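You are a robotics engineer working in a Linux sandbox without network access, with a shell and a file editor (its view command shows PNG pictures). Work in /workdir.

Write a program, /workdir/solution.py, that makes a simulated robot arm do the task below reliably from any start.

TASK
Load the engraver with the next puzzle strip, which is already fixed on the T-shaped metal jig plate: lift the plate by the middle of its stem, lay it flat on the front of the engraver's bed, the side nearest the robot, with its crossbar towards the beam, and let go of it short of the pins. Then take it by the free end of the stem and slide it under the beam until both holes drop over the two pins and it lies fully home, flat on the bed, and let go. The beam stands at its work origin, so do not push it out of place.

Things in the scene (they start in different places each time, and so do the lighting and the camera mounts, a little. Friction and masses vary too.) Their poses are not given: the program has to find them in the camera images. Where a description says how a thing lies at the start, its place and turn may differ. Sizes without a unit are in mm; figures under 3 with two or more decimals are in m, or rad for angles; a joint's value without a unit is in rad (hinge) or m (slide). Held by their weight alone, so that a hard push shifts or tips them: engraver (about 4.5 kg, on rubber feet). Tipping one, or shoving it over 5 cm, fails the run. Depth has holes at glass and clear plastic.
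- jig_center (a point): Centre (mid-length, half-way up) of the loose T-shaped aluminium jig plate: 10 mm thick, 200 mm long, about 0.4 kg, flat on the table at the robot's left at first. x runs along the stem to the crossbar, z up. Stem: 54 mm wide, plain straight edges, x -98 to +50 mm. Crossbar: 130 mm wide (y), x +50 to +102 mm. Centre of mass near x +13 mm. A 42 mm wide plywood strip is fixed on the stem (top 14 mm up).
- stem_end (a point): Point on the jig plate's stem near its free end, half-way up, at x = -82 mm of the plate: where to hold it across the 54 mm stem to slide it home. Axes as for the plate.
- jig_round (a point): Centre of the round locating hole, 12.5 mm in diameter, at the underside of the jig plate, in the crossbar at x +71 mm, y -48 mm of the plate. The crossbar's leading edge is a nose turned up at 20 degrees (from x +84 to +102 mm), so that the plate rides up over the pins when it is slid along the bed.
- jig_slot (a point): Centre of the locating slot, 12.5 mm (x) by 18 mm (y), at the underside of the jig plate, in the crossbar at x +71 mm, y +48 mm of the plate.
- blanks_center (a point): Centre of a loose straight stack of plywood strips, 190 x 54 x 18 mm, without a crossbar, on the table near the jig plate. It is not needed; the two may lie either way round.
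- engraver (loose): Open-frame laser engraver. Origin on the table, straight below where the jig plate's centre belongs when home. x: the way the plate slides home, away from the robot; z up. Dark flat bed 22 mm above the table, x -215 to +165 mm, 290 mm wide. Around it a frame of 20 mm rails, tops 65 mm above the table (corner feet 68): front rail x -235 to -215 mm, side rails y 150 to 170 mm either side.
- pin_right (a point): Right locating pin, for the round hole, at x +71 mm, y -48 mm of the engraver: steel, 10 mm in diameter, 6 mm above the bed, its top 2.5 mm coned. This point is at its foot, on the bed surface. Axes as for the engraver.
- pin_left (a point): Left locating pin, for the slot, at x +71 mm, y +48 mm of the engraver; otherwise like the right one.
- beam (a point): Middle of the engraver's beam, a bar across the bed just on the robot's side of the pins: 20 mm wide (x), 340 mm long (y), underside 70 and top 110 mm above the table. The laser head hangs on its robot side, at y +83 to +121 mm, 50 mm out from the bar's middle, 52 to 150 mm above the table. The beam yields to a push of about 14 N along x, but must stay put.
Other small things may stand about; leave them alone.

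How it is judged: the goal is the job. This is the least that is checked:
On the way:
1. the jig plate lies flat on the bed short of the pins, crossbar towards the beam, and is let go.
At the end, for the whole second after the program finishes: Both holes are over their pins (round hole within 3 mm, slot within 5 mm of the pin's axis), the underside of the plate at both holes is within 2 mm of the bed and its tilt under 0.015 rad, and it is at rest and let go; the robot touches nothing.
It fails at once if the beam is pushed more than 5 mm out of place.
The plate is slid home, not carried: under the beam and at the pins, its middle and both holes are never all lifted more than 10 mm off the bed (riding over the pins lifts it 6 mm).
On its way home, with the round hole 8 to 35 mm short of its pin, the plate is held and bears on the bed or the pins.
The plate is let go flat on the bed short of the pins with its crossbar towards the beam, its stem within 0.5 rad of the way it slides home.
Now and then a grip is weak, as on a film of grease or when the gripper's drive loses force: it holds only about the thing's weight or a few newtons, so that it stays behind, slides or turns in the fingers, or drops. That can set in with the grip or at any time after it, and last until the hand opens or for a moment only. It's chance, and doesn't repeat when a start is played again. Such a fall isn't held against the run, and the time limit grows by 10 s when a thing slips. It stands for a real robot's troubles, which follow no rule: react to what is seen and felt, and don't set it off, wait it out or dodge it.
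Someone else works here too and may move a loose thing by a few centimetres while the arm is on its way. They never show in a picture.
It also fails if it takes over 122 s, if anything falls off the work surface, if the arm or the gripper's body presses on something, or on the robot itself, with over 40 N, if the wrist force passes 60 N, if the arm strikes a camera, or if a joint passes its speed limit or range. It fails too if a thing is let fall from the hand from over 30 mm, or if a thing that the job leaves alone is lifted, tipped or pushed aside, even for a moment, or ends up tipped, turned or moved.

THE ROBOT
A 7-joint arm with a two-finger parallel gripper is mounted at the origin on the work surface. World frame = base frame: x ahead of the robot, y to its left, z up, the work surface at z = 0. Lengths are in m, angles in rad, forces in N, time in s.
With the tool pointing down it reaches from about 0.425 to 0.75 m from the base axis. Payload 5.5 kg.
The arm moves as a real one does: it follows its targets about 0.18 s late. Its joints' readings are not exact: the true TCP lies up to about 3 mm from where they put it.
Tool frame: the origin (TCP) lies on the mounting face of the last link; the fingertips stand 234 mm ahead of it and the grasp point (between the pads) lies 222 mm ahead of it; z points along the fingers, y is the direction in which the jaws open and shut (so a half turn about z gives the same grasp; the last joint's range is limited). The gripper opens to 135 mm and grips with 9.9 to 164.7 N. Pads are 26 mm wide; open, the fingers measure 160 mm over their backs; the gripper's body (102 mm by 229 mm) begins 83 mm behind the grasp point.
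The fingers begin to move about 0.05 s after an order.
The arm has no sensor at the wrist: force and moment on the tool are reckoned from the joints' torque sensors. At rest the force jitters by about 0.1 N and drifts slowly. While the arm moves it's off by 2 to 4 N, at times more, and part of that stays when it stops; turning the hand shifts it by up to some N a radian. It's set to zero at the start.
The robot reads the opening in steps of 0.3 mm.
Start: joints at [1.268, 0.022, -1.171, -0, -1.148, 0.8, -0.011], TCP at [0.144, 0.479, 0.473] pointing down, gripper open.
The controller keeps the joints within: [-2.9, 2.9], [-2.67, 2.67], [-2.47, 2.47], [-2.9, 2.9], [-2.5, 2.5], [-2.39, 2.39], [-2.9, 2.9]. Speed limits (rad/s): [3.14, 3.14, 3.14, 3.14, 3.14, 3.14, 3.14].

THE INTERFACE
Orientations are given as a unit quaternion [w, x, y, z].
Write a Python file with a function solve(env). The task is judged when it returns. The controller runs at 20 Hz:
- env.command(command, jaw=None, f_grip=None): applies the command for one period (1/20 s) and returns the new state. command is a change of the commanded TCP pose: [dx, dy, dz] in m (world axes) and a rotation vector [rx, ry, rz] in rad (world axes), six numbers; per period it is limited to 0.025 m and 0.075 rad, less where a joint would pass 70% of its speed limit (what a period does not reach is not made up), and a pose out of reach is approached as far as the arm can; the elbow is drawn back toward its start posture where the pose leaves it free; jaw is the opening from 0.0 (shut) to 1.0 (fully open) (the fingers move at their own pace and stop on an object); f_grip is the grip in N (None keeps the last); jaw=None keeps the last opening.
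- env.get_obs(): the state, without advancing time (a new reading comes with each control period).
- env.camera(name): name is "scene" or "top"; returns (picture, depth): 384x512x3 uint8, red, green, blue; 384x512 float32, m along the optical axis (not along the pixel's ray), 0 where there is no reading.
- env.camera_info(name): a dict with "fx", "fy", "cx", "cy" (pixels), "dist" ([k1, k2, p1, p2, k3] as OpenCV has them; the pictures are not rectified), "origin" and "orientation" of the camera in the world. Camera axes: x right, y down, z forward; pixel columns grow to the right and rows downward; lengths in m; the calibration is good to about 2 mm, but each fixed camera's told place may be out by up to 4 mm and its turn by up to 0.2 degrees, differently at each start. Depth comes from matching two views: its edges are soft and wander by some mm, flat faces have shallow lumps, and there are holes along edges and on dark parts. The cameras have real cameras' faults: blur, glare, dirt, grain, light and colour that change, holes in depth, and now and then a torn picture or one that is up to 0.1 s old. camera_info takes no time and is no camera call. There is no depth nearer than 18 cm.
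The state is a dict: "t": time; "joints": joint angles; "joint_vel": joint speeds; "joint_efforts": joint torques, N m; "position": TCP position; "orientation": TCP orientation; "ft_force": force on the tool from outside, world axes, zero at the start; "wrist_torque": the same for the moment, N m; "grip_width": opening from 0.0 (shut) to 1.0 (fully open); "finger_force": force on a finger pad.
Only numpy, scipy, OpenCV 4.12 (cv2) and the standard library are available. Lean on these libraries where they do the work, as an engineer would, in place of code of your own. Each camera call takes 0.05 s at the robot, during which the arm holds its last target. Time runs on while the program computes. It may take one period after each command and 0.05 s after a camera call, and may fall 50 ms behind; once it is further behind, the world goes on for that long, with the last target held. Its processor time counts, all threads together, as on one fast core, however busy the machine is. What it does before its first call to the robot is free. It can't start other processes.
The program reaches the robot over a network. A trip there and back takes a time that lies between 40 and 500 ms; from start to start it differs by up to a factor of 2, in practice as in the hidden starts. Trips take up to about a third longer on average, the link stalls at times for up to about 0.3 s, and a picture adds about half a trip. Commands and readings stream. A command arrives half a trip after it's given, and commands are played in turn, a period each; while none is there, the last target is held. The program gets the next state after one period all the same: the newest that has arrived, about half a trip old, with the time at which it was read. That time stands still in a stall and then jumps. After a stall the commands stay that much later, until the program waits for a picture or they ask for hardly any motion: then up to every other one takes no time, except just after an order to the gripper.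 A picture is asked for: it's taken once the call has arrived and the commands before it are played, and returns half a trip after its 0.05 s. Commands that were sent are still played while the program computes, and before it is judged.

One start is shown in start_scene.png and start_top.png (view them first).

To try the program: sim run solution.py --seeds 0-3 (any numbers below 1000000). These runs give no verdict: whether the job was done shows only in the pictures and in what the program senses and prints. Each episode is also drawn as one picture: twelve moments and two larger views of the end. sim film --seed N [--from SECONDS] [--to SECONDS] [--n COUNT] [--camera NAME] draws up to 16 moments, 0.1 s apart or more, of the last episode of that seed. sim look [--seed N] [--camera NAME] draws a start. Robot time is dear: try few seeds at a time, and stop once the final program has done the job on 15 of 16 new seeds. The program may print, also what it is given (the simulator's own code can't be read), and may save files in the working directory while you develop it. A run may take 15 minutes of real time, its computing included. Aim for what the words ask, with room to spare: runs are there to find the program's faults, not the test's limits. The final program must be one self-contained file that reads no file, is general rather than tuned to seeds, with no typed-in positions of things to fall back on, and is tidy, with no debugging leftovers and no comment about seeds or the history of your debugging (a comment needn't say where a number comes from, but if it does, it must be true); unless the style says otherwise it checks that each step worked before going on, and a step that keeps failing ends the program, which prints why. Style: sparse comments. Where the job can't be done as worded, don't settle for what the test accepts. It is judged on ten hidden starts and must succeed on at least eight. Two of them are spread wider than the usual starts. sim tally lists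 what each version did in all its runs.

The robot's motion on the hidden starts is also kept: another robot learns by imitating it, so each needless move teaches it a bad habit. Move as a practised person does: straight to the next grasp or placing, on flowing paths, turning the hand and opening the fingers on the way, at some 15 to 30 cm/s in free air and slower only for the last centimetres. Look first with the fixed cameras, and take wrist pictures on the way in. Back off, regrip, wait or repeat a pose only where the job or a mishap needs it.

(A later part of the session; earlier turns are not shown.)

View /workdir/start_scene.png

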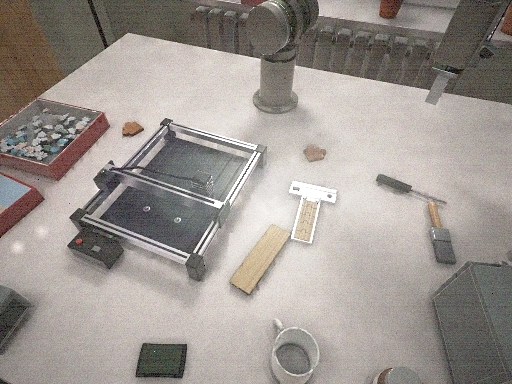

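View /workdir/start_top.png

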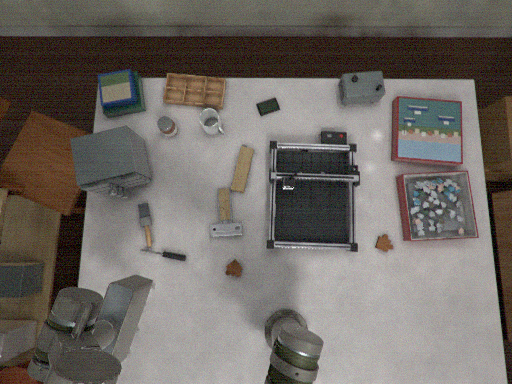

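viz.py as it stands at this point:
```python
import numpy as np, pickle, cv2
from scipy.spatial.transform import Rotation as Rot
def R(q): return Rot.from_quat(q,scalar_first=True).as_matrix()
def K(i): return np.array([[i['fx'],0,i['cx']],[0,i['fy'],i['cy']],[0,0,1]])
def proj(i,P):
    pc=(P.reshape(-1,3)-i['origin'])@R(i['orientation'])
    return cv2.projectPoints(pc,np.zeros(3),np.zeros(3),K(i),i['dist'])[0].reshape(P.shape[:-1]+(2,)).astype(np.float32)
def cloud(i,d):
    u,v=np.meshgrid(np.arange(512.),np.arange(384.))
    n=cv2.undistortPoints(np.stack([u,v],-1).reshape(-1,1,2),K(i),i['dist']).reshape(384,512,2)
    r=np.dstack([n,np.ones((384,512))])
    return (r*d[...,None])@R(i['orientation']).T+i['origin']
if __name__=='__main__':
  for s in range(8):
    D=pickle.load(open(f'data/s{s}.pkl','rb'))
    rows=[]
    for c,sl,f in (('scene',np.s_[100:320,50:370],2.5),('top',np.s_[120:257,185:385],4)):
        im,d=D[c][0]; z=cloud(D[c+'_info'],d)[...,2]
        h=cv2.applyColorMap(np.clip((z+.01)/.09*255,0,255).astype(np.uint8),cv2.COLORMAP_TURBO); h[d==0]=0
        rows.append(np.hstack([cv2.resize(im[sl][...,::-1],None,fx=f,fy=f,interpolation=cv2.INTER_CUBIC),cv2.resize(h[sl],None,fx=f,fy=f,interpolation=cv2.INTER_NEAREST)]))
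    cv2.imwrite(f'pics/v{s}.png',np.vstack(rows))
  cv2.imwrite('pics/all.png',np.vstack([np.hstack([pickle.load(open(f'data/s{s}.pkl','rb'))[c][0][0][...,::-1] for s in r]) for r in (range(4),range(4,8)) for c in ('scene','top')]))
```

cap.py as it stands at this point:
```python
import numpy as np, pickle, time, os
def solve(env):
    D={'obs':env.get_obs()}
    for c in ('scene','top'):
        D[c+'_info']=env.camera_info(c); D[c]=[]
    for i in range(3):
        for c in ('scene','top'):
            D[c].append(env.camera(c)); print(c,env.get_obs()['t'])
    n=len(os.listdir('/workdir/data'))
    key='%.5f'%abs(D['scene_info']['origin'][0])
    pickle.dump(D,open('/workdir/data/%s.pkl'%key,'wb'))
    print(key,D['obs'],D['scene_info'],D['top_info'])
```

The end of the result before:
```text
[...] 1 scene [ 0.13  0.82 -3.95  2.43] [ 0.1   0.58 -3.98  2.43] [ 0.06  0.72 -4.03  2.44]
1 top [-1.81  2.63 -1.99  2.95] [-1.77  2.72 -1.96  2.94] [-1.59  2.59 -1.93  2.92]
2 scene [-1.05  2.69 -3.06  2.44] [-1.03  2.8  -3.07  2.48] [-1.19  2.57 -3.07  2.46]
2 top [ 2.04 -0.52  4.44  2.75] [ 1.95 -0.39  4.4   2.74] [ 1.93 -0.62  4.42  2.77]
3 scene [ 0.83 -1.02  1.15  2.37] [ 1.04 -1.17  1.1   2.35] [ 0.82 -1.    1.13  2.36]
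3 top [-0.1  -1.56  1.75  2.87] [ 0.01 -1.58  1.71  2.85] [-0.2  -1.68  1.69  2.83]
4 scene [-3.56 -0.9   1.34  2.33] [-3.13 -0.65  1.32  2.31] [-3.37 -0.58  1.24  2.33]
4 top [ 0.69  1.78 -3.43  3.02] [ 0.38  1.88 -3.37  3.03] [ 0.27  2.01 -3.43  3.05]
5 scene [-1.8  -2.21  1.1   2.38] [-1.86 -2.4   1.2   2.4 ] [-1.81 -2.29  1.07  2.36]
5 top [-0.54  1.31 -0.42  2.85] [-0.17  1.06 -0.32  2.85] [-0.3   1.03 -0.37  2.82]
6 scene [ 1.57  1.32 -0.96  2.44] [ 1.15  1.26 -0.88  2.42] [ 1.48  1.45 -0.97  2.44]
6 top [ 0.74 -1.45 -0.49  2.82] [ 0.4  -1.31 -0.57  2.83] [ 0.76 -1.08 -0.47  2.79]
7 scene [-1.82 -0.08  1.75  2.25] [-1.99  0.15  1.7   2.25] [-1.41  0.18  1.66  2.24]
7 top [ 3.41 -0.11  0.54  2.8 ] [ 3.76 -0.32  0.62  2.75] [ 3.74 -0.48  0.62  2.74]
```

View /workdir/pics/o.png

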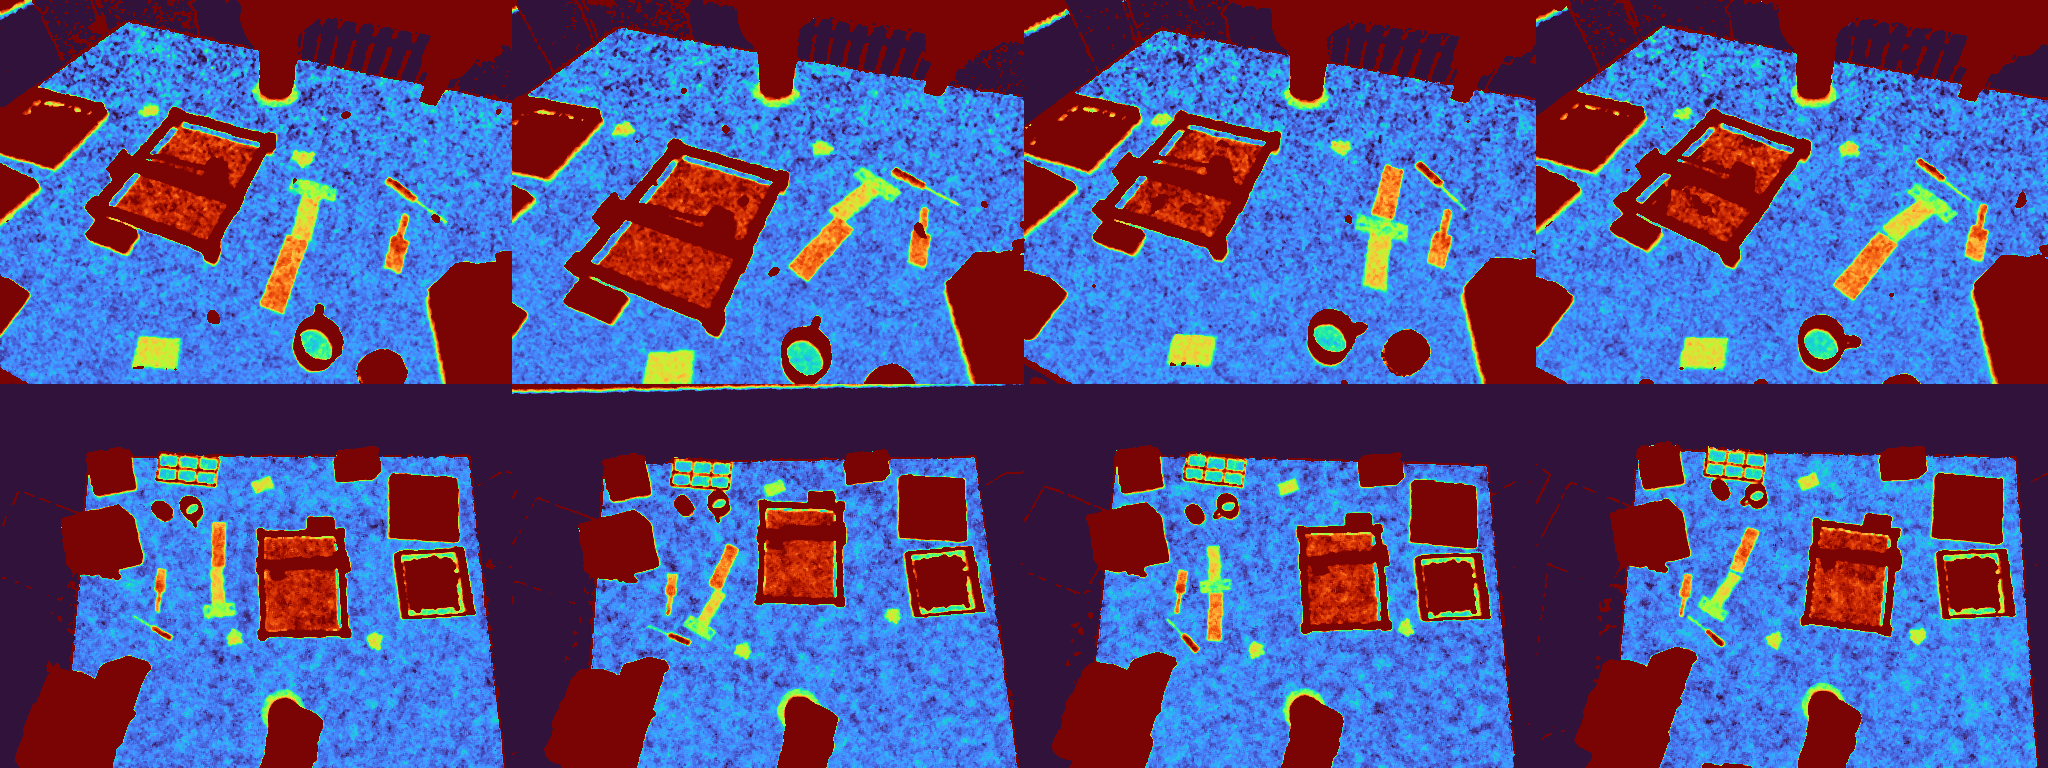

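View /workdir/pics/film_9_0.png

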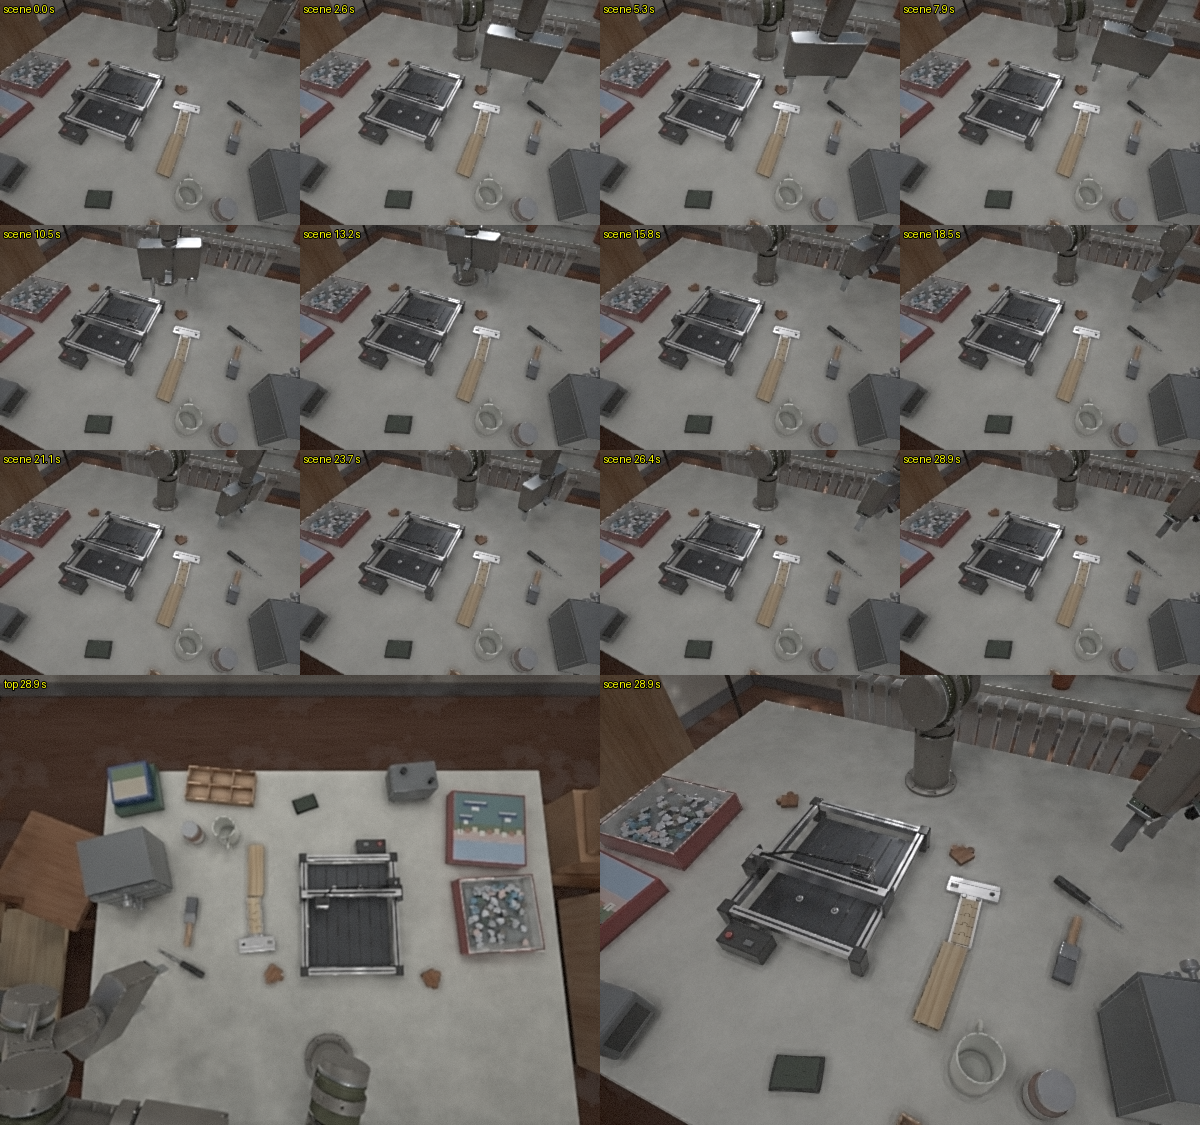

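```bash
cd /workdir; cat > per.py <<'E'
"""Lay the T-shaped jig plate on the engraver's bed, then slide it home over the pins."""
from collections import deque

import cv2
import numpy as np
from scipy.interpolate import BSpline
from scipy.ndimage import gaussian_filter1d
from scipy.optimize import least_squares
from scipy.spatial.transform import Rotation
from scipy.special import expit

cv2.setNumThreads(1)

MM = 1e-3
DT = 0.05

# Rectangles are (x0, x1, y0, y1) in the frame of their part. The plate's frame is on its underside.
STEM = MM * np.array([-98, 60, -27, 27])
CROSSBAR = MM * np.array([50, 102, -65, 65])
STRIP = MM * np.array([-92, 40, -21, 21])
SLOT = MM * np.array([64.75, 77.25, 39, 57])
PLATE_TOP, STRIP_TOP, NOSE_X = 10 * MM, 14 * MM, 84 * MM
BED = MM * np.array([-215, 165, -145, 145])
FRAME = MM * np.array([-225, 175, -160, 160])  # centre lines of the rails
BED_Z, RAIL_Z = 22 * MM, 65 * MM
PINS = MM * np.array([[71, -48], [71, 48]])


class Failure(Exception):
    pass


def wrap(angle):
    return (angle + np.pi) % (2 * np.pi) - np.pi


def pose(x=0.0, y=0.0, z=0.0, yaw=0.0):
    c, s = np.cos(yaw), np.sin(yaw)
    return np.array([[c, -s, 0, x], [s, c, 0, y], [0, 0, 1, z], [0, 0, 0, 1.0]])


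def heading(frame):
    return np.arctan2(frame[1, 0], frame[0, 0])


def to_world(frame, points):
    return np.asarray(points) @ frame[:3, :3].T + frame[:3, 3]


def to_local(frame, points):
    return (points - frame[:3, 3]) @ frame[:3, :3]


def rect_distance(points, rect):
    x, y = points[..., 0], points[..., 1]
    return np.maximum(np.maximum(rect[0] - x, x - rect[1]), np.maximum(rect[2] - y, y - rect[3]))


def plate_distance(points):
    return np.minimum(rect_distance(points, STEM), rect_distance(points, CROSSBAR))


def rail_distance(points):
    return np.abs(rect_distance(points, FRAME)) - 10 * MM


# ---------------------------------------------------------------- vision

class Camera:
    """A fixed camera and its newest picture, levelled on the table top."""

    def __init__(self, env, name):
        self.env, self.name = env, name
        info = env.camera_info(name)
        matrix = np.array([[info["fx"], 0, info["cx"]], [0, info["fy"], info["cy"]], [0, 0, 1]])
        pixels = np.dstack(np.meshgrid(np.arange(512.0), np.arange(384.0)))
        flat = cv2.undistortPoints(pixels.reshape(-1, 1, 2), matrix, np.asarray(info["dist"]))
        turn = Rotation.from_quat(info["orientation"], scalar_first=True).as_matrix()
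        self.rays = np.dstack([flat.reshape(pixels.shape), np.ones(pixels.shape[:2])]) @ turn.T
        self.origin = np.array(info["origin"], float)
        self.levelled = False

    def shoot(self):
        picture, depth = self.env.camera(self.name)
        self.picture = picture.astype(np.float32)
        self.valid = depth > 0
        if not self.levelled:
            self.level((self.origin + self.rays * depth[..., None])[self.valid][::5])
        self.points = self.origin + self.rays * depth[..., None]
        self.cloud = self.points[self.valid & (np.abs(self.points[..., 2] - 0.14) < 0.16)]

    def level(self, points):
        points = points[(np.abs(points[:, 2]) < 0.015) & (np.hypot(*points[:, :2].T) < 0.85)]
        basis = np.c_[points[:, :2] - self.origin[:2], np.ones(len(points))]
        a, b, c = least_squares(lambda k: basis @ k - points[:, 2], np.zeros(3),
                                loss="cauchy", f_scale=2 * MM).x
        self.rays = self.rays @ Rotation.from_rotvec([-b, a, 0]).as_matrix().T
        self.origin[2] -= c
        self.levelled = True

    def hits(self, frame, z, pixels=...):
        """Where the pixels' rays meet the plane at height z of a frame, in that frame."""
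        origin, rays = to_local(frame, self.origin), self.rays[pixels] @ frame[:3, :3]
        return origin[:2] + rays[..., :2] * ((z - origin[2]) / rays[..., 2:])


def match(xy, evidence, template, radius, yaws, cell):
    """Planar pose at which a template best covers per-point evidence, and its score (1: perfect)."""
    half = int(radius / cell) + 1
    corner = xy.min(0) - half * cell
    index = np.rint((xy - corner) / cell).astype(int)
    shape = tuple(index.max(0) + half + 1)
    flat = np.ravel_multi_index(index.T, shape)
    sums = np.dstack([np.bincount(flat, w, np.prod(shape)).reshape(shape)
                      for w in [*evidence, np.ones(len(xy))]]).astype(np.float32)
    sums = cv2.GaussianBlur(sums, (3, 3), 0.6)
    image = sums[..., :-1] / np.maximum(sums[..., -1:], 0.3)
    grid = np.dstack([*np.mgrid[-half:half + 1, -half:half + 1] * cell])
    best = (-np.inf, None)
    for yaw in yaws:
        masks = np.dstack(template(grid @ pose(yaw=yaw)[:2, :2])).astype(np.float32)
        _, score, _, (j, i) = cv2.minMaxLoc(cv2.matchTemplate(image, masks / masks.sum(), cv2.TM_CCORR))
        if score > best[0]:
            best = (score, pose(*(corner + (np.array([i, j]) + half) * cell), 0, yaw))
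    return best


def likeness(z, level, width):
    return 2 * np.exp(-0.5 * ((z - level) / width) ** 2) - 1


def find_frame(camera, guess=None):
    """Engraver pose from the heights of its rails and bed."""
    cloud = camera.cloud[camera.cloud[:, 2] < RAIL_Z + 12 * MM]
    if guess is None:
        yaws = np.arange(-0.9, 0.91, 0.04)
    else:
        yaws = heading(guess) + np.arange(-0.2, 0.21, 0.04)
        cloud = cloud[rect_distance(to_local(guess, cloud), FRAME) < 0.08]
    z = cloud[:, 2]
    score, frame = match(
        cloud[:, :2], [likeness(z, RAIL_Z, 12 * MM), likeness(z, BED_Z, 6 * MM)],
        lambda p: [rail_distance(p) < 0, 0.3 * (rect_distance(p, BED) < 0)], 0.3, yaws, 6 * MM)
    if score < 0.2:
        return None
    local = to_local(frame, cloud[z > RAIL_Z - 6 * MM])
    local = local[rail_distance(local) < 10 * MM]
    fit = least_squares(lambda k: rect_distance(to_local(pose(k[0], k[1], 0, k[2]), local), FRAME),
                        np.zeros(3), loss="soft_l1", f_scale=10 * MM).x
    return frame @ pose(fit[0], fit[1], 0, fit[2])


def match_plate(cloud, plane, yaws, reach):
    """Best plate pose lying in a plane, within reach of the plane's origin, and its score."""
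    local = to_local(plane, cloud)
    local = local[(local[:, 2] < 30 * MM) & (np.abs(local[:, :2]).max(1) < reach)]
    if len(local) < 100:
        return 0.0, plane
    z = local[:, 2]

    def template(p):
        distance, strip = plate_distance(p), rect_distance(p, STRIP) < 0
        return [(distance > 2 * MM) & (distance < 18 * MM), (distance < 0) & ~strip, strip]

    evidence = [likeness(np.maximum(z, 0), 0, 5 * MM), likeness(z, PLATE_TOP, 5 * MM),
                likeness(z, STRIP_TOP, 5 * MM)]
    score, found = match(local[:, :2], evidence, template, 0.145, yaws, 4 * MM)
    return score, plane @ found
E
cat > t2.py <<'E'
from per import *
import pickle,time
np.set_printoptions(suppress=True,precision=3,linewidth=150)
class Env:
    def __init__(s,n): s.D=pickle.load(open(f'data/s{n}.pkl','rb')); s.i={'scene':0,'top':0}
    def camera_info(s,c): return s.D[c+'_info']
    def camera(s,c): s.i[c]+=1; return s.D[c][(s.i[c]-1)%3]
def f(T): return np.r_[T[:2,3]*1000,heading(T)*1000].round(1)
if __name__=='__main__':
  EP=[];PP=[]
  for s in range(8):
    e=Env(s)
    for c in ('scene','top'):
        C=Camera(e,c); t=time.time(); C.shoot(); t1=time.time(); E=find_frame(C); t2=time.time()
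        sc,P=match_plate(C.cloud,pose(.45,.1),np.arange(0,6.28,.1),.55); t3=time.time()
        sc,P=match_plate(C.cloud,P,np.arange(-.1,.1,.02),.2)
        print(s,c,f(E),f(P),round(sc,2),round(wrap(np.arctan2(P[1,3],P[0,3])-heading(P)),2),np.diff([t,t1,t2,t3]))
        for k in range(3):
            C.shoot(); EP.append(to_local(E,C.cloud))
            if c=='scene':
                h=C.hits(P,.012); m=(abs(h)<.125).all(-1); PP.append(np.c_[h[m],C.picture[m],C.points[m][:,2]*C.valid[m]])
  Q=np.vstack(EP); Q=Q[(abs(Q[:,:2])<.25).all(1)]
  from scipy.stats import binned_statistic_2d as b
  H=b(-Q[:,0],-Q[:,1],Q[:,2],'max',bins=250,range=[[-.25,.25]]*2)[0]
  a=cv2.resize(cv2.applyColorMap(np.clip(np.nan_to_num(H)/.18*255,0,255).astype(np.uint8),cv2.COLORMAP_TURBO),(1000,1000),interpolation=0)
  m=(abs(Q[:,2]-.11)<.003)&(abs(Q[:,1])<.06); print('beam',np.percentile(Q[m,0],[5,25,50,75,95]))
  m=(Q[:,2]>.135)&(Q[:,1]>.085); print('head',np.percentile(Q[m],[2,50,98],axis=0)); print(np.percentile(Q[:,2],[99.9,99.99]))
  m=(abs(Q[:,2]-.065)<.005)&(abs(Q[:,1])<.12); print('rails',Q[m&(Q[:,0]>.15)&(Q[:,0]<.2),0].mean(),Q[m&(Q[:,0]<-.19),0].mean())
  Q=np.vstack(PP); I=np.dstack([b(-Q[:,0],-Q[:,1],Q[:,k],'mean',bins=166,range=[[-.125,.125]]*2)[0] for k in (4,3,2)])
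  cv2.imwrite('pics/o.png',np.hstack([a,cv2.resize(np.nan_to_num(I,nan=200).astype(np.uint8),(1000,1000))]))
  L=pickle.load(open('data/kin.pkl','rb'))
  for p,q,o in L[330:400:2]: print(o['t'],p*1000,(o['position']-p)*1000,o['ft_force'])
E
python3 t2.py
```

View /workdir/pics/o.png

```text
0 scene [532.1 -74.9   6.5] [  468.2   258.  -3063.2] 0.68 -2.72 [0.143 0.515 0.718]
0 top [531.5 -75.3  11. ] [  476.    262.  -3063.2] 0.7 -2.72 [0.046 0.306 0.603]
1 scene [659.4 -25.2 -49.1] [ 392.  358. 2620.] 0.73 -1.88 [0.039 0.419 0.629]
1 top [654.5 -20.4 -43.2] [ 396.  366. 2580.] 0.7 -1.83 [0.032 0.452 0.684]
2 scene [ 556.9 -142.5   50.1] [  564.    386.  -3063.2] 0.74 -2.62 [0.061 0.439 0.603]
2 top [ 555.1 -146.3   49.6] [  568.    386.  -3063.2] 0.69 -2.62 [0.058 0.366 0.669]
3 scene [ 548.4  -99.5 -101.1] [ 436.  426. 2600.] 0.73 -1.83 [0.028 0.411 0.678]
3 top [ 543.7 -103.8 -104.2] [ 436.1  430.  2600. ] 0.72 -1.82 [0.019 0.316 0.6  ]
4 scene [ 577.  -116.1   30.6] [ 420.   290.1 2980. ] 0.66 -2.38 [0.046 0.48  0.697]
4 top [ 574.5 -116.2   27.5] [ 424.   289.9 2980. ] 0.67 -2.38 [0.032 0.312 0.61 ]
5 scene [600.6 -47.9 -73.2] [ 440.  262. 2880.] 0.74 -2.34 [0.088 0.696 0.737]
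5 top [593.9 -48.9 -78.4] [ 444.  262. 2820.] 0.72 -2.29 [0.038 0.328 0.679]
6 scene [ 643.1 -131.4   56.4] [  439.5   232.1 -2603.2] 0.72 3.09 [0.045 0.552 0.721]
6 top [ 637.  -131.1   55.5] [  440.1   233.9 -2563.2] 0.72 3.05 [0.063 0.416 0.734]
7 scene [ 652.1  -75.9 -172.5] [ 448.  282. 2380.] 0.76 -1.82 [0.121 0.489 0.706]
7 top [ 649.1  -79.5 -170.3] [ 448.   278.1 2400. ] 0.72 -1.84 [0.054 0.402 0.708]
beam [0.028 0.034 0.039 0.043 0.049]
head [[-0.013  0.086  0.136]
 [ 0.009  0.103  0.149]
 [ 0.028  0.119  0.157]]
[0.161 0.171]
rails 0.17383325873759445 -0.22430033255695003
16.2917 [200.    400.    380.962] [-79.02   89.791  12.965] [-0.045 -0.217 -0.414]
16.4 [200.    400.    364.509] [-78.883  89.977  29.509] [-0.558 -0.466 -0.408]
16.5 [200.    400.    345.168] [-78.791  90.102  48.913] [ 0.056 -0.192 -0.718]
16.6 [200.    400.    324.832] [-78.738  90.224  69.3  ] [ 0.119 -0.144 -0.59 ]
16.6833 [200.    400.    305.491] [-78.692  90.324  88.711] [-0.126 -0.019 -0.806]
16.8 [200.    400.    289.038] [-78.823  89.964 104.879] [ 0.344 -0.083 -1.483]
16.8583 [200.    400.    277.085] [-78.772  90.008 116.406] [ 0.561 -0.024  0.944]
16.9583 [200.  400.  270.8] [-78.748  90.127 115.485] [-0.097 -1.473  1.51 ]
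17.1 [200. 400. 270.] [-79.14   89.052  95.002] [ 1.044 -0.669  0.249]
17.1917 [200. 400. 270.] [-79.041  89.407  78.464] [ 1.117  0.925 -0.074]
17.275 [200. 400. 270.] [-79.047  89.384  62.471] [ 2.123 -1.025  0.652]
17.4 [200. 400. 270.] [-79.048  89.385  38.544] [ 0.236 -0.733 -0.311]
17.4833 [200. 400. 270.] [-79.012  89.503  24.017] [ 0.112 -1.359 -0.888]
17.5917 [200. 400. 270.] [-78.923  89.671   8.835] [-0.517  0.378 -1.965]
17.7 [200. 400. 270.] [-78.897  89.625  -0.523] [ 0.001  0.784 -0.539]
17.7917 [200. 400. 270.] [-78.9    89.682  -3.892] [-0.135  1.153  0.461]
17.8667 [199.727 399.454 270.   ] [-78.599  90.275  -5.007] [-0.086  0.994  0.151]
17.975 [197.613 395.225 270.   ] [-76.48   94.558  -5.592] [0.434 0.631 0.583]
18.0917 [193.75 387.5  270.  ] [-72.596 102.317  -5.803] [0.84  0.744 0.962]
18.1833 [188.807 377.613 270.   ] [-67.646 112.196  -5.93 ] [0.948 0.77  0.595]
18.3 [183.637 367.275 270.   ] [-62.469 122.588  -5.963] [1.052 0.451 0.656]
18.3917 [179.136 358.272 270.   ] [-57.96  131.633  -6.016] [0.873 0.169 0.627]
18.4917 [176.081 352.161 270.   ] [-54.886 137.773  -6.025] [1.017 0.199 0.821]
18.6 [175. 350. 270.] [-54.041 139.23   -7.612] [1.999 0.049 0.506]
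18.6833 [175. 350. 270.] [-55.218 137.17   -9.518] [ 0.468  2.322 -0.547]
18.7667 [175. 350. 270.] [-57.653 132.392  -9.17 ] [ 1.641  1.901 -1.273]
18.8667 [175. 350. 270.] [-61.775 124.158  -8.027] [ 2.043 -0.263 -0.429]
18.9583 [175. 350. 270.] [-66.174 115.421  -7.117] [ 2.452 -0.268 -0.826]
19.0917 [175. 350. 270.] [-72.35  103.018  -6.349] [ 1.933  0.296 -0.52 ]
19.175 [175. 350. 270.] [-75.35   96.951  -6.132] [ 0.08   1.813 -0.997]
19.2917 [175. 350. 270.] [-77.768  92.079  -6.033] [ 0.769  1.1   -1.383]
19.375 [175. 350. 270.] [-78.404  90.765  -6.008] [ 0.043  0.488 -2.029]
19.4917 [174.135 348.271 270.   ] [-77.841  91.824  -6.044] [ 0.856  0.815 -1.331]
19.5917 [171.691 343.383 270.   ] [-75.47   96.537  -6.042] [ 1.271  1.353 -1.124]
19.6917 [168.09 336.18 270.  ] [-71.896 103.677  -6.069] [ 1.306  1.326 -0.755]
```

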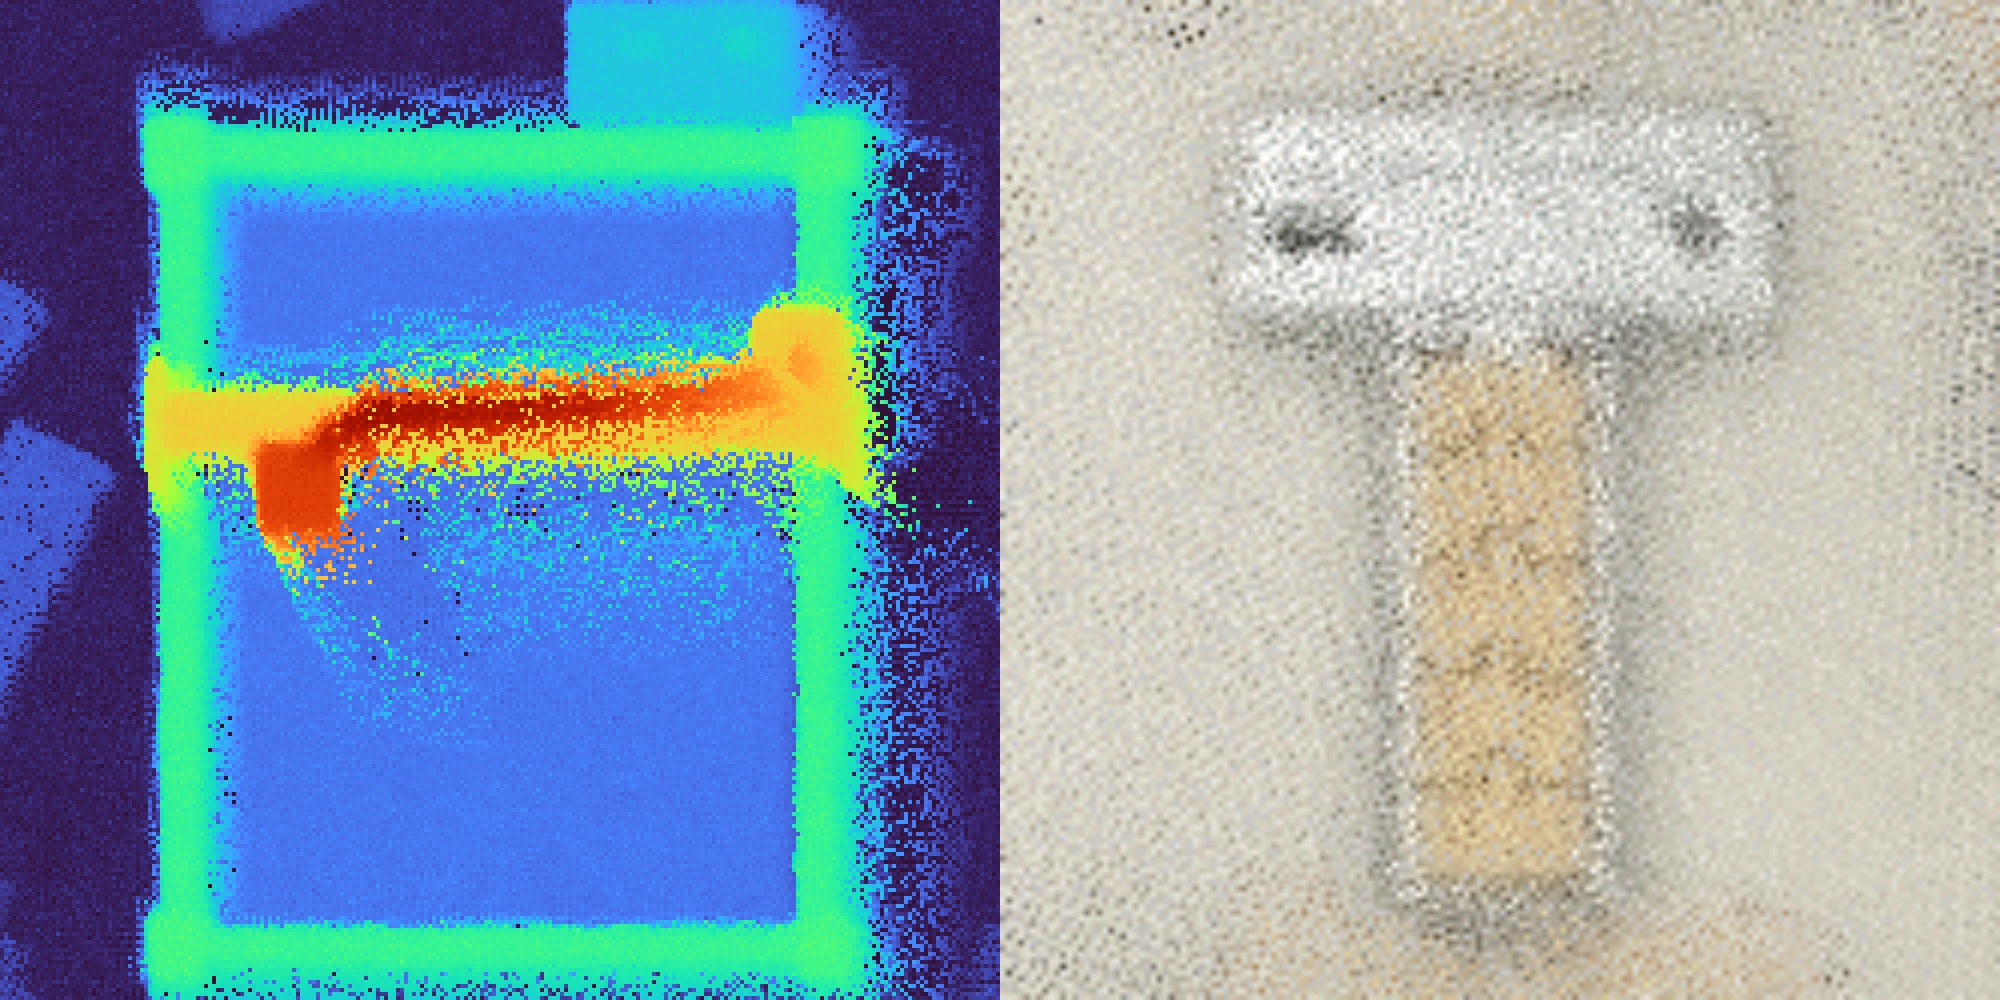

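```bash
cd /workdir; python3 - <<'E'
s=open('per.py').read()
s=s.replace('''        self.cloud = self.points[self.valid & (np.abs(self.points[..., 2] - 0.14) < 0.16)]
''','''        x, y, z = np.moveaxis(self.points, -1, 0)
        self.cloud = self.points[self.valid & (x > 0.05) & (x * x + y * y < 0.9) & (z > -0.02) & (z < 0.3)]
''').replace("from scipy.interpolate import BSpline\nfrom scipy.ndimage import gaussian_filter1d\n","from scipy.ndimage import binary_dilation, convolve1d\n")
s+='''

def hidden(camera, frame, height):
    """Pixels covered by something that stands higher than this over a frame."""
    above = camera.valid & ((camera.points - frame[:3, 3]) @ frame[:3, 2] > height)
    return binary_dilation(above, iterations=3)


def fit_picture(camera, frame, pixels, layers, turn):
    """Shift a frame until flat-coloured layers drawn in it best explain the pixels.

    Returns the frame and the share of the colour variance explained.
    """
    colours = camera.picture[pixels]
    if len(colours) < 40:
        return frame, 0.0
    blur = 1.0 * MM * np.linalg.norm(camera.origin - frame[:3, 3])
    pixels = np.nonzero(pixels)

    def shifted(k):
        return frame @ pose(k[0] * MM, k[1] * MM, 0, 0.01 * k[2] if turn else 0)

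    def residual(k):
        cover = np.ones((len(colours), 1))
        for distance in layers(lambda z: camera.hits(shifted(k), z, pixels)):
            alpha = expit(-distance / blur)[:, None]
            cover = np.hstack([cover * (1 - alpha), alpha])
        paint = np.linalg.solve(cover.T @ cover + 0.3 * np.eye(cover.shape[1]), cover.T @ centred)
        return (cover @ paint - centred).ravel()

    grey = colours.mean(1, keepdims=True)
    centred = np.hstack([grey, 2 * (colours[:, :1] - colours[:, 2:])])
    centred -= centred.mean(0)
    fit = least_squares(residual, np.zeros(3 if turn else 2), loss="soft_l1", f_scale=15,
                        ftol=1e-4, max_nfev=25)
    return shifted(fit.x), 1 - np.sum(fit.fun ** 2) / np.sum(centred ** 2)


def refine_plate(camera, plate, turn=True):
    def layers(at):
        top = at(PLATE_TOP)
        return [plate_distance(at(0)) - 1 * MM, plate_distance(top), rect_distance(at(STRIP_TOP), STRIP),
                rect_distance(top, SLOT), np.linalg.norm(top - PINS[0], axis=1) - 6.25 * MM]

    top = camera.hits(plate, PLATE_TOP)
    pixels = (plate_distance(top) < 14 * MM) & (top[..., 0] < NOSE_X) & (top[..., 0] > STEM[0])
    return fit_picture(camera, plate, pixels & ~hidden(camera, plate, 26 * MM), layers, turn)


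def refine_pins(camera, bed):
    def nearest(points):
        return np.hypot(points[..., 0] - PINS[1, 0], np.abs(points[..., 1]) - PINS[1, 1])

    def layers(at):
        return [nearest(at(0)) - 9 * MM, nearest(at(2 * MM)) - 5 * MM, nearest(at(5 * MM)) - 3.5 * MM]

    pixels = nearest(camera.hits(bed, 0)) < 18 * MM
    return fit_picture(camera, bed, pixels & ~hidden(camera, bed, 20 * MM), layers, False)
'''
open('per.py','w').write(s)
E
cat > t3.py <<'E'
from t2 import *
import per
PP=[]
for s in range(8):
    e=Env(s)
    for c in ('scene','top'):
        C=Camera(e,c); C.shoot(); E=find_frame(C)
        sc,P0=match_plate(C.cloud,pose(.45,.1),np.arange(0,6.28,.1),.55)
        for k in range(3):
            C.shoot(); t=time.time(); F=find_frame(C,E)@pose(z=BED_Z); t1=time.time(); B,q=refine_pins(C,F); t2=time.time(); P,r=refine_plate(C,P0);P,r=refine_plate(C,P); t3=time.time()
            print(s,c,f(F),f(B),round(q,2),f(P),round(r,2),np.diff([t,t1,t2,t3]))
            if c=='scene':
                import viz
                X,Y=np.meshgrid(np.arange(.125,-.125,-.00025),np.arange(.1,-.1,-.00025),indexing='ij')
                PP.append(np.hstack([cv2.remap(C.picture,viz.proj(e.D['scene_info']|{'origin':C.origin,'orientation':Rotation.align_vectors(C.rays[::50,::50].reshape(-1,3),(viz.cloud(e.D['scene_info']|{'origin':np.zeros(3),'orientation':[1,0,0,0]},np.ones((384,512))))[::50,::50].reshape(-1,3))[0].as_quat(scalar_first=True)},to_world(T,np.dstack([X,Y,X*0+z]))),None,cv2.INTER_CUBIC) for T,z in ((P,.01),(B,0))]))
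I=np.mean(PP,0)[...,::-1].clip(0,255).astype(np.uint8).copy()
for r in (STEM,CROSSBAR,SLOT,STRIP): cv2.rectangle(I,(int(400-r[2]*4000),int(500-r[0]*4000)),(int(400-r[3]*4000),int(500-r[1]*4000)),(0,0,255))
for p in PINS:
    for o,r in ((400,25),(1200,36)): cv2.circle(I,(int(o-p[1]*4000),int(500-p[0]*4000)),r,(0,0,255))
cv2.imwrite('pics/o.png',I)
E
OMP_NUM_THREADS=1 python3 t3.py
```

View /workdir/pics/o.png

```text
0 scene [531.6 -76.    1.7] [527.8 -77.2   1.7] 0.82 [  477.6   261.1 -3053.1] 0.69 [0.041 0.017 0.057]
0 scene [532.1 -75.8  -0.7] [527.7 -77.2  -0.7] 0.81 [  474.    260.7 -3055.1] 0.71 [0.046 0.014 0.108]
0 scene [532.  -75.7   0.7] [527.9 -77.1   0.7] 0.82 [  473.9   260.7 -3053.6] 0.73 [0.042 0.014 0.092]
0 top [531.8 -75.8   9.3] [531.8 -75.8   9.3] 0.0 [  476.7   262.8 -3056.1] 0.85 [0.047 0.009 0.041]
0 top [531.5 -75.8   9.7] [531.5 -75.8   9.7] 0.0 [  476.8   262.8 -3056.3] 0.85 [0.042 0.009 0.038]
0 top [531.5 -75.3  10.8] [531.5 -75.3  10.8] 0.0 [  476.8   262.8 -3056.1] 0.85 [0.041 0.009 0.038]
1 scene [659.7 -24.9 -46.2] [656.6 -27.1 -46.2] 0.69 [ 399.6  356.8 2612. ] 0.76 [0.051 0.017 0.062]
1 scene [659.6 -24.8 -46.4] [656.6 -27.1 -46.4] 0.69 [ 399.6  356.8 2612.2] 0.76 [0.046 0.016 0.055]
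1 scene [659.5 -24.8 -46.5] [656.6 -27.1 -46.5] 0.69 [ 399.5  356.9 2611.8] 0.75 [0.043 0.015 0.057]
1 top [654.3 -20.7 -46.3] [654.3 -20.7 -46.3] 0.0 [ 396.8  362.6 2608.2] 0.86 [0.039 0.009 0.045]
1 top [654.1 -20.5 -47.2] [654.1 -20.5 -47.2] 0.0 [ 396.9  362.5 2608.8] 0.85 [0.041 0.009 0.043]
1 top [654.4 -20.4 -43.8] [654.4 -20.4 -43.8] 0.0 [ 396.7  362.6 2608.5] 0.86 [0.037 0.008 0.046]
2 scene [ 556.3 -141.6   49.7] [ 552.6 -145.2   49.7] 0.82 [  565.    384.7 -3046.1] 0.79 [0.044 0.014 0.073]
2 scene [ 556.5 -141.3   48.8] [ 552.5 -145.2   48.8] 0.81 [  565.    384.7 -3046.2] 0.79 [0.044 0.016 0.077]
2 scene [ 556.9 -141.4   50.2] [ 552.6 -145.2   50.2] 0.82 [  565.    384.7 -3046. ] 0.79 [0.042 0.015 0.08 ]
2 top [ 554.9 -146.4   51.4] [ 554.9 -146.4   51.4] 0.0 [  570.1   383.4 -3044.2] 0.71 [0.038 0.008 0.035]
2 top [ 555.1 -146.5   48.6] [ 555.1 -146.5   48.6] 0.0 [  570.3   383.6 -3041.8] 0.73 [0.038 0.008 0.036]
2 top [ 555.  -146.1   49.5] [ 555.  -146.1   49.5] 0.0 [  570.1   383.6 -3047.8] 0.7 [0.038 0.009 0.036]
3 scene [ 548.2  -99.8 -102.2] [ 543.9 -102.6 -102.2] 0.81 [ 439.3  427.  2594.9] 0.79 [0.046 0.016 0.057]
3 scene [ 548.4  -99.5 -101.3] [ 543.9 -102.6 -101.3] 0.81 [ 439.3  427.  2594.9] 0.79 [0.044 0.015 0.058]
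3 scene [ 548.4  -99.5 -101.1] [ 543.9 -102.6 -101.1] 0.81 [ 439.4  427.  2594.8] 0.8 [0.047 0.016 0.06 ]
3 top [ 543.9 -103.8 -103.3] [ 543.9 -103.8 -103.3] 0.0 [ 439.1  425.1 2584.1] 0.89 [0.041 0.008 0.03 ]
3 top [ 543.9 -103.4 -102.3] [ 543.9 -103.4 -102.3] 0.0 [ 439.1  425.1 2583.8] 0.89 [0.043 0.008 0.033]
3 top [ 543.7 -103.7 -104.1] [ 543.7 -103.7 -104.1] 0.0 [ 439.   425.2 2584.7] 0.88 [0.041 0.008 0.032]
4 scene [ 576.7 -116.4   33.2] [ 573.1 -119.2   33.2] 0.81 [ 425.3  289.2 2955.9] 0.78 [0.046 0.016 0.08 ]
4 scene [ 577.1 -115.7   36.2] [ 573.1 -119.4   36.2] 0.82 [ 427.1  288.9 2955. ] 0.75 [0.045 0.018 0.069]
4 scene [ 577.1 -116.2   32.3] [ 573.1 -119.2   32.3] 0.82 [ 426.7  289.  2956. ] 0.76 [0.047 0.018 0.076]
4 top [ 574.5 -115.9   27.4] [ 574.5 -115.9   27.4] 0.0 [ 428.2  289.5 2951.1] 0.89 [0.047 0.011 0.041]
4 top [ 574.4 -116.1   26.8] [ 574.4 -116.1   26.8] 0.0 [ 428.5  289.4 2951.2] 0.9 [0.045 0.009 0.041]
4 top [ 574.5 -116.1   27.5] [ 574.5 -116.1   27.5] 0.0 [ 428.4  289.5 2951.1] 0.91 [0.044 0.01  0.043]
5 scene [600.2 -48.  -75.5] [596.9 -50.4 -75.5] 0.57 [ 446.8  260.6 2854.2] 0.67 [0.048 0.017 0.085]
5 scene [600.4 -48.4 -75.4] [596.9 -50.5 -75.4] 0.56 [ 446.8  260.4 2853.4] 0.67 [0.04  0.014 0.074]
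5 scene [600.6 -48.1 -74.4] [597.  -50.4 -74.4] 0.59 [ 447.7  260.3 2852.4] 0.67 [0.041 0.014 0.064]
5 top [594.  -49.3 -75.9] [594.  -49.3 -75.9] 0.0 [ 446.2  259.8 2846.9] 0.85 [0.043 0.009 0.047]
5 top [594.4 -49.2 -78.4] [594.4 -49.2 -78.4] 0.0 [ 446.2  259.8 2847.1] 0.85 [0.047 0.009 0.048]
5 top [593.9 -48.9 -77.7] [593.9 -48.9 -77.7] 0.0 [ 446.2  259.7 2846.8] 0.85 [0.04  0.009 0.047]
6 scene [ 643.1 -132.    55. ] [ 639.7 -135.    55. ] 0.78 [  442.    231.2 -2567. ] 0.72 [0.045 0.017 0.064]
6 scene [ 643.2 -131.4   55.1] [ 639.6 -135.    55.1] 0.78 [  442.    231.1 -2566.8] 0.71 [0.042 0.016 0.064]
6 scene [ 643.3 -131.    57.1] [ 639.6 -135.2   57.1] 0.78 [  442.    231.1 -2567.1] 0.72 [0.042 0.017 0.059]
6 top [ 636.6 -131.4   54.2] [ 636.6 -131.4   54.2] 0.0 [  441.1   234.8 -2575. ] 0.77 [0.042 0.009 0.041]
6 top [ 636.6 -131.5   53.5] [ 636.6 -131.5   53.5] 0.0 [  441.4   235.1 -2579.5] 0.77 [0.046 0.009 0.04 ]
6 top [ 637.  -131.2   54.9] [ 637.  -131.2   54.9] 0.0 [  441.6   235.  -2574.3] 0.76 [0.038 0.009 0.044]
7 scene [ 652.3  -75.2 -169.3] [ 649.2  -78.3 -169.3] 0.78 [ 451.1  281.7 2393.1] 0.79 [0.045 0.015 0.062]
7 scene [ 652.   -75.2 -170.8] [ 649.2  -78.1 -170.8] 0.78 [ 451.1  281.7 2393. ] 0.79 [0.048 0.016 0.06 ]
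7 scene [ 652.3  -75.1 -169.7] [ 649.2  -78.2 -169.7] 0.78 [ 451.1  281.7 2393. ] 0.79 [0.044 0.017 0.063]
7 top [ 649.3  -79.3 -167.8] [ 649.3  -79.3 -167.8] 0.0 [ 449.9  276.4 2391.6] 0.94 [0.048 0.009 0.035]
7 top [ 649.  -79. -168.] [ 649.  -79. -168.] 0.0 [ 449.9  276.4 2391.8] 0.94 [0.042 0.009 0.036]
7 top [ 649.1  -79.4 -169.7] [ 649.1  -79.4 -169.7] 0.0 [ 449.9  276.4 2391.6] 0.94 [0.042 0.008 0.032]
```

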